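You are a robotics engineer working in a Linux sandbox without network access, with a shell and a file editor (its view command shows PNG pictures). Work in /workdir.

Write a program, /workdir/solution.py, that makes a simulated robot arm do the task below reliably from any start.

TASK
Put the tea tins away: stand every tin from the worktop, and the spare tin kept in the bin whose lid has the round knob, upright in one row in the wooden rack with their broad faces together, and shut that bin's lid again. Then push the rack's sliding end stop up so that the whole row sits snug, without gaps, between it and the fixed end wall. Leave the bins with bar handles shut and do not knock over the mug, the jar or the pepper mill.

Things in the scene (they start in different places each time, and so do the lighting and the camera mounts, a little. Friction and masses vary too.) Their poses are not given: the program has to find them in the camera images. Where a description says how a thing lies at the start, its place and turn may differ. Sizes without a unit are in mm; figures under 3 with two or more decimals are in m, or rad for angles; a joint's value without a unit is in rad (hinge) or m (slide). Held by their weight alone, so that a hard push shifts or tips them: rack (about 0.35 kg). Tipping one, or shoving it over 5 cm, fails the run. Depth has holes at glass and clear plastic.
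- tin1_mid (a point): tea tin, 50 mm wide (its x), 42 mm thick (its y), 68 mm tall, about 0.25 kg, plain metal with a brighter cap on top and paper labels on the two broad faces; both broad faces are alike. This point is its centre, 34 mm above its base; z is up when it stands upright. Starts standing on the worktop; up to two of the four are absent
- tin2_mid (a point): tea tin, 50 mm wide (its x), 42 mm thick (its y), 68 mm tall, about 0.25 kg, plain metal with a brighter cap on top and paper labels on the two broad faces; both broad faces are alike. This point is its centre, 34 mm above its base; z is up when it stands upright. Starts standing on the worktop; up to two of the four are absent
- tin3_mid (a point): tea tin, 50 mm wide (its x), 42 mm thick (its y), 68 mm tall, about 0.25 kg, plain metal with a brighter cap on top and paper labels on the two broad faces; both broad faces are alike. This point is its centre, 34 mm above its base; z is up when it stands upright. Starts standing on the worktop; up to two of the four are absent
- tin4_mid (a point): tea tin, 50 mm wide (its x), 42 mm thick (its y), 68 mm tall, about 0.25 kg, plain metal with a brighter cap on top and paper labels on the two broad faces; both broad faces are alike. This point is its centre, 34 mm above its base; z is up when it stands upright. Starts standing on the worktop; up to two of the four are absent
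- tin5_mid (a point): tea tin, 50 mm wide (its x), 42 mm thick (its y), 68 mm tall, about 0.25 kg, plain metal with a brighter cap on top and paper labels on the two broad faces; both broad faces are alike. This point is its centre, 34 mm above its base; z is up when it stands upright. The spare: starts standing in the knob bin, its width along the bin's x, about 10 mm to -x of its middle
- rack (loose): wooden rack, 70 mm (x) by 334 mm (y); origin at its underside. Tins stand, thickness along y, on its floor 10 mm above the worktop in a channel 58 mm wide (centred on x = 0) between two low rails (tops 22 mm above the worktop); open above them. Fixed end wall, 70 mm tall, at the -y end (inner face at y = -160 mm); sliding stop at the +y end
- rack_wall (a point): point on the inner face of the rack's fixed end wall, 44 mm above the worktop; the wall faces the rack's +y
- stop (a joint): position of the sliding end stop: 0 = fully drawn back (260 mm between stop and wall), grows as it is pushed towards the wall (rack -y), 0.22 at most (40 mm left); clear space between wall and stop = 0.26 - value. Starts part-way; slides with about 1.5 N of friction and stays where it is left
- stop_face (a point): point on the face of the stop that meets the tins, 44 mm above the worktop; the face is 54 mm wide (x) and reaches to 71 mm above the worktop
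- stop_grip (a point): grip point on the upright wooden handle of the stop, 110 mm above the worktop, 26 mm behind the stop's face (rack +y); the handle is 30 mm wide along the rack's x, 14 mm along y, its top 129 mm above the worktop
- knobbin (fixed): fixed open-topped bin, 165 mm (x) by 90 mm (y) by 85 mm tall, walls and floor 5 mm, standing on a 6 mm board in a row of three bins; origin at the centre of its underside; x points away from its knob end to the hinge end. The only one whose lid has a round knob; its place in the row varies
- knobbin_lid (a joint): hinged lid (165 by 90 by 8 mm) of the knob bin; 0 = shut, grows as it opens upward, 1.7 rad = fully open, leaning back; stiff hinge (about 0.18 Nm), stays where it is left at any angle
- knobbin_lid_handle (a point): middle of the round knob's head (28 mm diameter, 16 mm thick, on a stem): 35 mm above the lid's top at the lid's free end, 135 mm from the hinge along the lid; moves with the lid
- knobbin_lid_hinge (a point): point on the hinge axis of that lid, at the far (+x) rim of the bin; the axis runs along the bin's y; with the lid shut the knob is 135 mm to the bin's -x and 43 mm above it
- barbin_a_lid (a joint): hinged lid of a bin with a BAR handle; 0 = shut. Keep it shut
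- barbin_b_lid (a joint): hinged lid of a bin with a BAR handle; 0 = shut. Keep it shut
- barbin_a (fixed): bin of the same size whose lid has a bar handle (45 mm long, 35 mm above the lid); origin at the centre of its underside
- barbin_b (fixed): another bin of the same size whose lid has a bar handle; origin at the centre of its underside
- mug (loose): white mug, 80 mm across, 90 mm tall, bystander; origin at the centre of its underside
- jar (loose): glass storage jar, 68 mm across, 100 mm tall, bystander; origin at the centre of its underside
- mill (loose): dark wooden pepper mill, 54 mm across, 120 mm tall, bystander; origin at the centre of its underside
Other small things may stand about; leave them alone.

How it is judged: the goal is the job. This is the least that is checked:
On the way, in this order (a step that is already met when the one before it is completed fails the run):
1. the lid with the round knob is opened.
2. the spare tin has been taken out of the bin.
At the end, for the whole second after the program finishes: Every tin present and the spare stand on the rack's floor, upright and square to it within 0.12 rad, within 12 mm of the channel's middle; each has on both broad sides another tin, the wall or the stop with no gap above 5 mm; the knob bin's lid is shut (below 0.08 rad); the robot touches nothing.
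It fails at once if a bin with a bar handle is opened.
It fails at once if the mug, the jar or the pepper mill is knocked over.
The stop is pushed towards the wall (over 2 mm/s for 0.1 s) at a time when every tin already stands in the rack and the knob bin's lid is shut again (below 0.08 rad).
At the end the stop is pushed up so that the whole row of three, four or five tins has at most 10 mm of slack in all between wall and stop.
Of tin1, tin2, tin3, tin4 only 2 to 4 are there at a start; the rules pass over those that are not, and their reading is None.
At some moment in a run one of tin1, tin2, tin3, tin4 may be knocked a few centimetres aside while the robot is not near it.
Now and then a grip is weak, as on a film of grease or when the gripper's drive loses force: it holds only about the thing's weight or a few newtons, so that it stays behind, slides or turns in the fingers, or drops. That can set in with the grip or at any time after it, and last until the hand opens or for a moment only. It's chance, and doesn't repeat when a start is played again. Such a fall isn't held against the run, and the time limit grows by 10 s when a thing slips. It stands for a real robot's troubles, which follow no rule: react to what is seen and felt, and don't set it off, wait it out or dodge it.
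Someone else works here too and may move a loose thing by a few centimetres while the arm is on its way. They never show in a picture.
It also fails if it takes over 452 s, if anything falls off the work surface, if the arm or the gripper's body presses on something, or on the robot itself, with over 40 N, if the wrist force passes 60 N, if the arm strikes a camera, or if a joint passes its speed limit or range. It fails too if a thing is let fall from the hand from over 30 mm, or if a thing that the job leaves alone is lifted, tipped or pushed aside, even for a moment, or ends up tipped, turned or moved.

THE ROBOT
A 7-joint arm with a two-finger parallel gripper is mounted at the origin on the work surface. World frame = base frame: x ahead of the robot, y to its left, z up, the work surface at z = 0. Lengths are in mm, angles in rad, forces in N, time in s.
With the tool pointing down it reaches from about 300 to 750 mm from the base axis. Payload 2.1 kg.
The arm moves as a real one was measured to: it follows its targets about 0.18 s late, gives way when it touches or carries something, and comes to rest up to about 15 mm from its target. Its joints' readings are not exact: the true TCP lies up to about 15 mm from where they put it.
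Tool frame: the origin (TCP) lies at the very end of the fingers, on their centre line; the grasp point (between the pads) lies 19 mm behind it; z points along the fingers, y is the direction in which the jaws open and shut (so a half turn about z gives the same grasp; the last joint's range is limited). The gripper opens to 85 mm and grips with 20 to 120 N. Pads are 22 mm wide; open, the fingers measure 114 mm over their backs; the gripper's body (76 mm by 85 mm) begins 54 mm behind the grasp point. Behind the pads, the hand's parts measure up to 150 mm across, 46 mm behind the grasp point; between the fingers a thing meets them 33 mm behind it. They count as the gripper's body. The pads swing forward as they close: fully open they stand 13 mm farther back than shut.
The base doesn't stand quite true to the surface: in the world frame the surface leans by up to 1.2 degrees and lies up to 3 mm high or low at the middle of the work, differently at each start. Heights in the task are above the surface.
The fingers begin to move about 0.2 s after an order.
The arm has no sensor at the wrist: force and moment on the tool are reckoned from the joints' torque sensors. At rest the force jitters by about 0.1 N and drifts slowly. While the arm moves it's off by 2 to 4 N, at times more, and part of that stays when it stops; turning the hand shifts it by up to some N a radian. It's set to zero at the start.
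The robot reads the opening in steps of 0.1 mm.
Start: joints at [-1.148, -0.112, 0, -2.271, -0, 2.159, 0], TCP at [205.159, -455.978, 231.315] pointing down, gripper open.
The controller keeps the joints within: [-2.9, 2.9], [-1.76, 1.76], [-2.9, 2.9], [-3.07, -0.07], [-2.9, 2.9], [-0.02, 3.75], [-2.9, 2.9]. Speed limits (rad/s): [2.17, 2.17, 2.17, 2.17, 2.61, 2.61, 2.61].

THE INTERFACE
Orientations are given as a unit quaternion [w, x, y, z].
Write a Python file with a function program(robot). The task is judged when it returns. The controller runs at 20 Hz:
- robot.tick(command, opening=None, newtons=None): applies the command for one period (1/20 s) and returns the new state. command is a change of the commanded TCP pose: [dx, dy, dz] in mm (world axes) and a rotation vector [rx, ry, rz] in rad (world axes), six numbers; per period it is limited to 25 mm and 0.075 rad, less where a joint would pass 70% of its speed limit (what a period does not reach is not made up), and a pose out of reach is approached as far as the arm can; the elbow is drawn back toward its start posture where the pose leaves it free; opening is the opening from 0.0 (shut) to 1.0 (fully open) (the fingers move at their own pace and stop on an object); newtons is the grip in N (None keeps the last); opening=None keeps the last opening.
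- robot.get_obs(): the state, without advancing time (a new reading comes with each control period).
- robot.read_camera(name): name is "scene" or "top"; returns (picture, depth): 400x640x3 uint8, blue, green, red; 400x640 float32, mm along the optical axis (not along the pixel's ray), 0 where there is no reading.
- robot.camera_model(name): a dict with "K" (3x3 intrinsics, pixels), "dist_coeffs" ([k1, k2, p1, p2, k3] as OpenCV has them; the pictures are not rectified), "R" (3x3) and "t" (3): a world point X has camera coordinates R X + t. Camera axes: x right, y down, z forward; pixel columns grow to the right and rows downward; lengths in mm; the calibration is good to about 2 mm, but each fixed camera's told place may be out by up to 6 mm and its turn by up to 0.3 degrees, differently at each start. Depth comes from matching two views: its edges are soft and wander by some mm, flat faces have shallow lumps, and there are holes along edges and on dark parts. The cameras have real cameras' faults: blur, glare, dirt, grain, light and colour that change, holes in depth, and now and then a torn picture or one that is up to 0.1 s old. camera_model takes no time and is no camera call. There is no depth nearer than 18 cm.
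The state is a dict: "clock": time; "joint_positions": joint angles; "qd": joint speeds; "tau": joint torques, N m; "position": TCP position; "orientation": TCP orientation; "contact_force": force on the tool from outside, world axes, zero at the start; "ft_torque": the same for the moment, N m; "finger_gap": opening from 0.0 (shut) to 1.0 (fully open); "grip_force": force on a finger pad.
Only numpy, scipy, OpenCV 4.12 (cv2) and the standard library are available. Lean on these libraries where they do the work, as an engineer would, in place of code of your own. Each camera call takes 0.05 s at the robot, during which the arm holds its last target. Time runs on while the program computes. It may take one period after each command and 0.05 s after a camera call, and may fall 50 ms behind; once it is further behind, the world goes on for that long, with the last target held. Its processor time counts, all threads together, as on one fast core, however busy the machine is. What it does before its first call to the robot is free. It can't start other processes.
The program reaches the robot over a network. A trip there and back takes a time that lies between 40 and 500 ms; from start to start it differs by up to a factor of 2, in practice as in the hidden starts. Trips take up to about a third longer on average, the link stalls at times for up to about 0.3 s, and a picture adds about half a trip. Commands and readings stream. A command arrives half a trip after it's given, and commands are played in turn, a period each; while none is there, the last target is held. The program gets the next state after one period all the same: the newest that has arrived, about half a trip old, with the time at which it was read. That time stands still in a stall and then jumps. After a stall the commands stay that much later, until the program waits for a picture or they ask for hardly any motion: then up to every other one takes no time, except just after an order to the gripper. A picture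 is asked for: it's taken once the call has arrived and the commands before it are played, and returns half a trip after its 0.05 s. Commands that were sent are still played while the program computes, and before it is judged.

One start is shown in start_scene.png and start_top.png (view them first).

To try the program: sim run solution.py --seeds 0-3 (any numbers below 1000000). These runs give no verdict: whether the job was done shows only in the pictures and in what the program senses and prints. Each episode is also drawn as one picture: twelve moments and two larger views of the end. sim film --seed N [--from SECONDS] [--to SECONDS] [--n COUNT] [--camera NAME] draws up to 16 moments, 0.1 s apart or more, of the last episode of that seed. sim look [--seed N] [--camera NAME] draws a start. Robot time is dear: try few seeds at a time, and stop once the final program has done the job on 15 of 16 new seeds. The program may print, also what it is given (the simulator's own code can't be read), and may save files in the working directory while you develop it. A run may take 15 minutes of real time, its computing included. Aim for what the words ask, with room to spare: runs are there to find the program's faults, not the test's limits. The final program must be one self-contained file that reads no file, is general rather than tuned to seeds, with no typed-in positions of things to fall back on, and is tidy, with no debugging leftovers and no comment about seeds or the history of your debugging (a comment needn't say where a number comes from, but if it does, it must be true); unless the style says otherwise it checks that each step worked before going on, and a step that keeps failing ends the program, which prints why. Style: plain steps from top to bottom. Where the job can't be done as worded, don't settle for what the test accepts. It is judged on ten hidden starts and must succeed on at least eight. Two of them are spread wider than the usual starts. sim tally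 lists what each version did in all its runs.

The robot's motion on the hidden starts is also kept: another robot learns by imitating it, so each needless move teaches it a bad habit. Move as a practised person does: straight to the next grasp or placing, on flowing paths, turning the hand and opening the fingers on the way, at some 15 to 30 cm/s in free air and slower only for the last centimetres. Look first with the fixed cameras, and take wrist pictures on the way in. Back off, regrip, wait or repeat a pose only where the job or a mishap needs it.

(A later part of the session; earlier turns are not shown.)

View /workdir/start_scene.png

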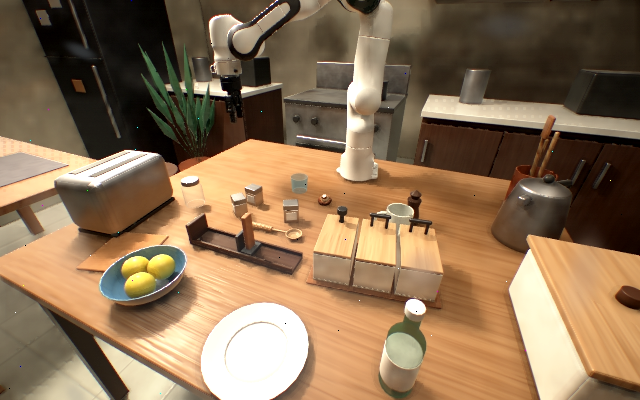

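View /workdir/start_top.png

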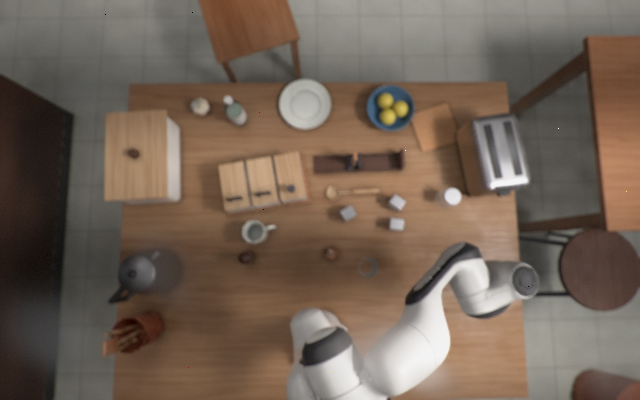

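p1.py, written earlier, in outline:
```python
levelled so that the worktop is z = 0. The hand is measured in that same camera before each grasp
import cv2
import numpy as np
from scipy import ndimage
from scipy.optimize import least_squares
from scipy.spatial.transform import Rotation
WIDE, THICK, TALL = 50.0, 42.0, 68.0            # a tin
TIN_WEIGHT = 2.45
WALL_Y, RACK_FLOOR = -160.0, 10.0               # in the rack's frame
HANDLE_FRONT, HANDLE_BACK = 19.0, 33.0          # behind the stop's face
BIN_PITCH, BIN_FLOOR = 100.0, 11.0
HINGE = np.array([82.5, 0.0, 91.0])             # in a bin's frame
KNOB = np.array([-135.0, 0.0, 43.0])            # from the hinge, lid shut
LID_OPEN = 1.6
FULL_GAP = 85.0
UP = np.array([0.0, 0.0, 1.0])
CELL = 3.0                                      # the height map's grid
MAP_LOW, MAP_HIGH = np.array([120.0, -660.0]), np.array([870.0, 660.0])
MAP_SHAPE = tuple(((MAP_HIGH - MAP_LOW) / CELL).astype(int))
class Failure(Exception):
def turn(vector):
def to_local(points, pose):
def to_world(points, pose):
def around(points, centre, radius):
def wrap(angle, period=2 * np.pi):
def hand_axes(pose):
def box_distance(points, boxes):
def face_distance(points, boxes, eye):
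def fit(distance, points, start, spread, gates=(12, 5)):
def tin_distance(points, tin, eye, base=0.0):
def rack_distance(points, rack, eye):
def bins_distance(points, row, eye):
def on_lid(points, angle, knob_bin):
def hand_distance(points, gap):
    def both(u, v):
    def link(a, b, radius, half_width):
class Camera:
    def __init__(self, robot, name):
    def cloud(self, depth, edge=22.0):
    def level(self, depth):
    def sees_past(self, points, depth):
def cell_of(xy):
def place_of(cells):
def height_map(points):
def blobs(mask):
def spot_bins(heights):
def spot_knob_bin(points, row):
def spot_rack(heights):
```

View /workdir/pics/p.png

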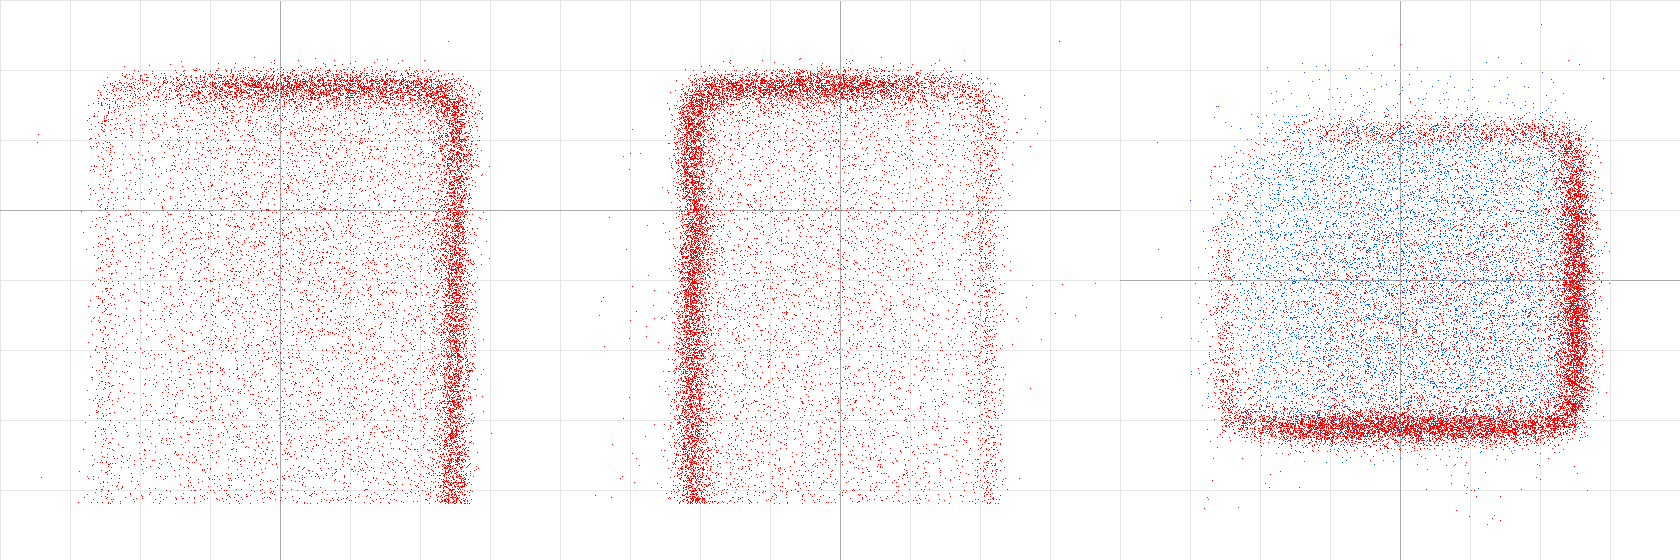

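```bash
cd /workdir; cat > c2.py <<'E'
from p1 import *
import pickle,glob,time,sys
np.set_printoptions(precision=2,suppress=True,linewidth=220)
class Rb:
    def __init__(s,D): s.D=D
    def camera_model(s,n): return s.D[n+'_m']
class Patch:
    def __init__(self,camera,depth,centre,base=0.,blur=1.):
        seen=(np.r_[centre[:2],base+34]-camera.eye)@camera.R@camera.K.T
        u,v=np.rint(seen[:2]/seen[2]).astype(int);r=int(62*camera.K[0,0]/seen[2])
        w=np.s_[v-r:v+r+1,u-r:u+r+1]
        self.eye,self.base,self.blur=camera.eye,base,blur
        rays=(camera.rays[w]@camera.R.T).astype(np.float32);self.depth=depth[w]
        self.rays=cv2.resize(rays,None,fx=2,fy=2)
        points=rays*self.depth[...,None]+camera.eye
        off=np.hypot(points[...,0]-centre[0],points[...,1]-centre[1])
        other=((off>48)|(points[...,2]>base+80))&(points[...,2]>base+14)
        self.use=(self.depth>0)&~other
        k=np.ones((3,3),np.uint8)
        step=cv2.dilate(self.depth,k)-cv2.erode(np.where(self.depth>0,self.depth,np.float32(1e5)),k)
        self.noise=np.hypot(2.5,0.25*step)[self.use]
    def misfit(self,tin,size=(WIDE,THICK,TALL)):
        eye=to_local(self.eye,tin)-[0,0,self.base+size[2]/2];rays=self.rays@turn(tin[2]*UP).astype(np.float32)
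        inv=1/np.moveaxis(rays,2,0);mid=-eye.astype(np.float32)[:,None,None]*inv;half=np.float32(size)[:,None,None]/2*np.abs(inv)
        enter,leave=(mid-half).max(0),(mid+half).min(0)
        d=np.where(enter<leave,enter,(mid+half)[2])
        d=cv2.GaussianBlur(cv2.resize(d,None,fx=.5,fy=.5,interpolation=cv2.INTER_AREA),(5,5),self.blur)
        return (d-self.depth)[self.use]/self.noise
def pfit(P,start,n=6):
    sp=np.array([1.5,1.5,.06]);start=np.array(start)
    r=least_squares(lambda v:P.misfit(start+(v-100)*sp),np.full(3,100.),diff_step=.008,loss='cauchy',f_scale=1.,max_nfev=n,x_scale=.03)
    return start+(r.x-100)*sp,r.cost
if __name__=='__main__':
 tot={}
 for f in sorted(glob.glob('d/g_*')):
    D=pickle.load(open(f,'rb'));S=Camera(Rb(D),'scene');T=Camera(Rb(D),'top')
    ds,dt=D['scene'][0][1],D['top'][0][1]
    S.level(ds);T.level(dt);s=S.cloud(ds);t=T.cloud(dt,1e5);s=s[s[:,2]>4];t=t[t[:,2]>4]
    b0=spot_bins(height_map(t));b=fit(lambda p,v:bins_distance(p,v,S.eye),around(s,b0,190),b0,[10,10,.03],(25,10,5))
    T.eye[:2]+=b[:2]-b0[:2];t=T.cloud(dt,1e5);t=t[t[:,2]>4];H=height_map(t);print()
    for c in spot_flat_tops(H,68):
        if c[0]>640 or c[1]>200: continue
        p=around(s,c,45);p=p[(p[:,2]>8)&(p[:,2]<80)]
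        v=min((fit(lambda p,v:tin_distance(p,v,S.eye),p,[*c,a],[10,10,.5]) for a in (0,.8)),key=lambda v:np.minimum(tin_distance(p,v,S.eye),4).sum())
        out=''
        for cam,name in ((S,'scene'),(T,'top')):
          for bl in (.5,.8,1.2):
            P=Patch(cam,D[name][0][1],c,0,bl);t0=time.process_time()
            a,ca=pfit(P,v);bb,cb=pfit(P,v+[0,0,np.pi/2]);tot[name,bl]=tot.get((name,bl),0)+min(ca,cb)
            if bl==.8: w=a if ca<cb else bb;out+='| %s %4.0f %5.0f dv %s %.2f %.2fs '%(name,min(ca,cb),cb-ca,w[:2]-v[:2],wrap(w[2]-v[2],np.pi/2),time.process_time()-t0)
        print(v,len(p),out)
 print(tot)
E
python3 c2.py
```

```text

[ 332.02 -280.49    0.2 ] 200 | scene  160   -26 dv [ 4.2  -0.56] 0.06 0.06s | top  260   -92 dv [ 3.43 -2.9 ] -0.02 0.06s 
[ 363.04 -408.29    0.14] 212 | scene  214    73 dv [0.14 0.21] 0.10 0.02s | top  288    90 dv [ 0.1  -0.88] -0.01 0.02s 
[437.6  -12.22   0.93] 329 | scene  292   140 dv [ 0.45 -0.18] -0.05 0.03s | top  270   -14 dv [-1.52  0.18] -0.03 0.02s 
[ 457.73 -188.52    1.39] 319 | scene  229   -65 dv [-3.03  4.18] 0.02 0.02s | top  263   -76 dv [-3.17  2.14] 0.07 0.03s 

[ 360.88 -258.54   -0.35] 142 | scene  111   -67 dv [ 2.22 -4.48] -0.11 0.08s | top  312   -61 dv [ 0.77 -2.56] 0.07 0.02s 
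[ 439.74 -187.58    0.35] 231 | scene  194    50 dv [-0.07  1.8 ] 0.02 0.03s | top  254    93 dv [-0.23  2.87] 0.01 0.03s 
[ 455.43 -269.01    1.73] 280 | scene  219    94 dv [0.27 0.3 ] 0.03 0.03s | top  277    58 dv [0.79 3.26] -0.00 0.02s 
[469.36 -80.83   1.5 ] 224 | scene  264    54 dv [-0.07  0.3 ] 0.03 0.03s | top  288    61 dv [-1.59  2.45] 0.10 0.02s 

[504.16  22.88   0.56] 351 | scene  241  -182 dv [3.11 3.09] 0.01 0.13s | top  254   -56 dv [4.29 2.53] 0.04 0.02s 
[ 521.12 -309.98   -0.48] 262 | scene  146    98 dv [ 1.8  -0.65] -0.08 0.02s | top  248    92 dv [2.46 1.4 ] 0.04 0.02s 

[414.72 -73.89  -0.11] 283 | scene  218    54 dv [ 0.23 -0.7 ] 0.03 0.09s | top  281    76 dv [-0.42 -2.79] 0.08 0.02s 
[ 442.98 -264.19    0.3 ] 262 | scene  172    21 dv [ 0.32 -0.  ] -0.01 0.02s | top  279    67 dv [-1.62 -2.83] 0.11 0.02s 

[ 362.56 -369.59    1.67] 216 | scene  171    46 dv [-0.16  0.71] 0.03 0.07s | top  258    62 dv [-1.56  1.02] -0.01 0.02s 
[ 462.09 -213.87    0.47] 252 | scene  265   -79 dv [3.8  1.27] 0.05 0.02s | top  258   -44 dv [5.78 0.2 ] -0.01 0.02s 
[528.43 -74.39   0.15] 355 | scene  356   192 dv [0.04 0.45] 0.05 0.03s | top  307    18 dv [0.42 1.86] -0.05 0.02s 

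[ 291.27 -309.24   -0.39] 183 | scene  172    39 dv [ 1.25 -0.23] -0.04 0.10s | top  264    87 dv [3.5  3.77] 0.00 0.02s 
[ 429.66 -269.1    -0.72] 190 | scene  176   103 dv [ 2.2  -1.22] -0.03 0.02s | top  252   101 dv [ 2.5  -2.28] 0.02 0.03s 
[445.45 -78.45   1.43] 301 | scene  248    31 dv [0.27 0.49] 0.03 0.03s | top  277    91 dv [1.29 0.27] 0.00 0.02s 
[452.44  33.81   0.53] 289 | scene  248    92 dv [ 1.61 -2.39] -0.05 0.03s | top  234    56 dv [ 3.9  -2.55] -0.04 0.02s 

[ 410.64 -314.23   -0.45] 154 | scene  203    56 dv [1.51 0.14] -0.11 0.08s | top  267    57 dv [ 2.1  -0.73] 0.03 0.02s 
[426.29  31.42   0.63] 250 | scene  227   -61 dv [2.99 4.62] -0.11 0.03s | top  267  -122 dv [2.58 4.51] 0.02 0.02s 
[ 438.86 -405.6     1.24] 212 | scene  203   -44 dv [-1.83  4.89] -0.05 0.03s | top  240   -88 dv [0.17 5.56] -0.02 0.03s 

[ 304.27 -338.72    1.64] 215 | scene  174    62 dv [0.19 0.56] 0.04 0.09s | top  338    62 dv [ 2.51 -1.56] 0.01 0.02s 
[447.    -4.72   0.13] 336 | scene  342   -90 dv [ 4.9  -0.73] 0.08 0.03s | top  272  -108 dv [ 7.24 -1.49] 0.09 0.02s 
[ 514.63 -175.21    0.8 ] 88 | scene  264   136 dv [ 3.56 -0.52] -0.09 0.03s | top  253    60 dv [ 3.61 -1.14] 0.01 0.02s 

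[ 384.43 -288.62    0.9 ] 169 | scene  237    53 dv [ 2.21 -1.52] -0.11 0.09s | top  270    94 dv [1.21 0.07] -0.08 0.02s 
[ 442.34 -165.18    0.15] 237 | scene  181  -121 dv [ 5.31 -2.74] 0.06 0.03s | top  262   -53 dv [3.96 0.16] 0.02 0.02s 
[468.38 -22.33  -0.24] 348 | scene  349   110 dv [-0.   0.2] 0.01 0.03s | top  282    57 dv [-1.61  3.3 ] 0.04 0.02s 
[ 541.18 -130.1     0.83] 257 | scene  190    41 dv [ 0.73 -0.63] 0.00 0.03s | top  275    73 dv [-1.18  1.92] 0.02 0.02s 

[ 386.1  -200.4     1.55] 132 | scene  141   -59 dv [-3.84  3.3 ] 0.10 0.08s | top  252  -106 dv [-2.67  2.68] 0.06 0.05s 
[420.68 -64.56   1.44] 308 | scene  176    91 dv [0.37 0.71] 0.06 0.02s | top  254    81 dv [0.47 2.13] 0.08 0.02s 
[ 424.09 -269.92    0.35] 197 | scene  158    88 dv [-0.39  1.58] 0.06 0.03s | top  255    63 dv [0.23 0.39] -0.02 0.02s 
[ 460.64 -143.34    1.74] 290 | scene  186    69 dv [0.01 0.63] 0.06 0.03s | top  247    57 dv [1.69 3.9 ] 0.00 0.02s 

[ 334.74 -294.76    0.35] 186 | scene  141   -63 dv [ 5.34 -1.14] 0.10 0.08s | top  307   -67 dv [6.86 0.99] 0.10 0.03s 
[412.79  57.49  -0.55] 287 | scene  230    70 dv [0.79 0.74] -0.04 0.03s | top  290    31 dv [ 1.65 -2.23] 0.05 0.02s 
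[ 424.05 -282.55   -0.52] 134 | scene  144   -33 dv [ 3.18 -6.26] -0.01 0.03s | top  292   -22 dv [ 3.6  -4.07] 0.00 0.02s 
[ 493.62 -204.57    0.8 ] 282 | scene  203   -79 dv [2.78 2.92] -0.01 0.02s | top  284   -73 dv [3.4  8.02] -0.04 0.02s 

[ 425.02 -215.24    0.46] 247 | scene  148  -108 dv [4.44 0.99] -0.01 0.10s | top  266   -79 dv [ 5.53 -1.62] 0.01 0.02s 
[ 462.99 -107.07    1.46] 308 | scene  285    24 dv [-0.19  0.86] 0.01 0.03s | top  274    81 dv [1.47 1.37] 0.10 0.01s 

[ 403.7  -367.62    0.16] 233 | scene  225   -72 dv [ 4.05 -2.41] 0.00 0.06s | top  294   -55 dv [ 6.1  -1.83] -0.01 0.04s 
[ 446.92 -227.17    1.14] 258 | scene  248   -44 dv [-1.75  4.8 ] -0.05 0.03s | top  264   -92 dv [0.75 5.63] 0.05 0.02s 
[ 458.28 -131.48    0.5 ] 240 | scene  196    82 dv [-0.29  1.78] -0.02 0.03s | top  270    80 dv [1.24 5.59] 0.06 0.03s 
[506.14 -31.89   0.4 ] 329 | scene  278  -159 dv [4.01 0.94] -0.01 0.03s | top  272   -90 dv [3.05 2.21] -0.03 0.02s 

[ 400.65 -224.4     0.37] 217 | scene  192    75 dv [-0.73  1.82] 0.01 0.11s | top  249   106 dv [2.16 3.23] -0.06 0.02s 
[422.7  -92.79   0.59] 261 | scene  244   -86 dv [3.57 2.24] -0.07 0.02s | top  256   -57 dv [3.57 3.22] -0.02 0.02s 

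[ 439.08 -100.08    0.51] 194 | scene  208   -95 dv [4.05 1.45] 0.02 0.11s | top  259   -55 dv [3.27 3.6 ] -0.05 0.02s 
[ 453.57 -338.39    0.19] 284 | scene  192   -61 dv [ 4.25 -3.09] 0.03 0.02s | top  303   -61 dv [ 4.68 -3.09] -0.01 0.02s 
[ 466.98 -206.93   -0.26] 293 | scene  223   105 dv [-0.27  0.69] -0.01 0.02s | top  281    69 dv [0.11 1.89] 0.01 0.02s 
[540.39 -52.52  -0.06] 358 | scene  221   133 dv [ 0.52 -0.4 ] 0.06 0.03s | top  268    87 dv [-0.23  0.16] 0.03 0.02s 

[ 412.5 -433.5    0. ] 1 | scene   95    11 dv [ 2.11 -3.65] 0.33 0.06s | top  290    58 dv [ 1.41 -2.51] 0.24 0.09s 
[410.35 -92.96   0.18] 270 | scene  241   -98 dv [ 4.51 -2.25] 0.08 0.02s | top  251   -91 dv [5.14 0.43] 0.09 0.02s 

[454.56 -81.97   1.6 ] 317 | scene  284    91 dv [ 0.14 -0.01] 0.04 0.10s | top  315    10 dv [-0.17  0.22] -0.00 0.02s 
[ 449.39 -207.18    0.28] 263 | scene  221   -61 dv [ 4.5  -1.53] 0.06 0.02s | top  290   -91 dv [ 8.57 -1.02] 0.02 0.02s 
[ 481.76 -299.51    0.83] 233 | scene  146    33 dv [-0.33  0.35] 0.11 0.02s | top  276    58 dv [4.62 3.46] 0.10 0.02s 

[ 303.89 -315.21    0.16] 143 | scene  196    35 dv [0.4  0.38] 0.15 0.06s | top  275    81 dv [ 4.61 -0.89] 0.04 0.02s 
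[547.91  63.4    0.93] 433 | scene  353   172 dv [0.3  0.26] -0.05 0.03s | top  273    91 dv [ 3.   -0.15] -0.02 0.02s 

[ 302.16 -365.91   -0.17] 178 | scene  151    17 dv [ 0.26 -0.54] 0.06 0.08s | top  266    90 dv [3.68 0.98] -0.03 0.04s 
[ 404.31 -148.22    0.89] 219 | scene  161    79 dv [ 1.45 -0.93] -0.07 0.03s | top  265    66 dv [ 2.64 -1.38] 0.01 0.02s 
[451.74 -61.77   0.89] 278 | scene  244   108 dv [ 0.33 -0.49] -0.02 0.03s | top  269    87 dv [1.61 1.61] 0.02 0.01s 
[488.08  71.68  -0.49] 408 | scene  269  -117 dv [ 2.   -4.99] -0.02 0.04s | top  276   -79 dv [ 0.87 -2.99] 0.04 0.03s 

[ 309.07 -355.98    1.11] 187 | scene  180   -48 dv [-2.31  5.44] -0.04 0.08s | top  257   -92 dv [-1.84  4.3 ] 0.05 0.02s 
[ 408.17 -101.39    1.02] 270 | scene  205   135 dv [-0.14 -0.01] -0.07 0.03s | top  262    64 dv [0.73 2.26] -0.03 0.02s 
{('scene', 0.5): np.float64(11976.907446874462), ('scene', 0.8): np.float64(13250.453086996426), ('scene', 1.2): np.float64(15765.800208806528), ('top', 0.5): np.float64(17591.39009113183), ('top', 0.8): np.float64(16853.88765154939), ('top', 1.2): np.float64(17327.366590772042)}
```

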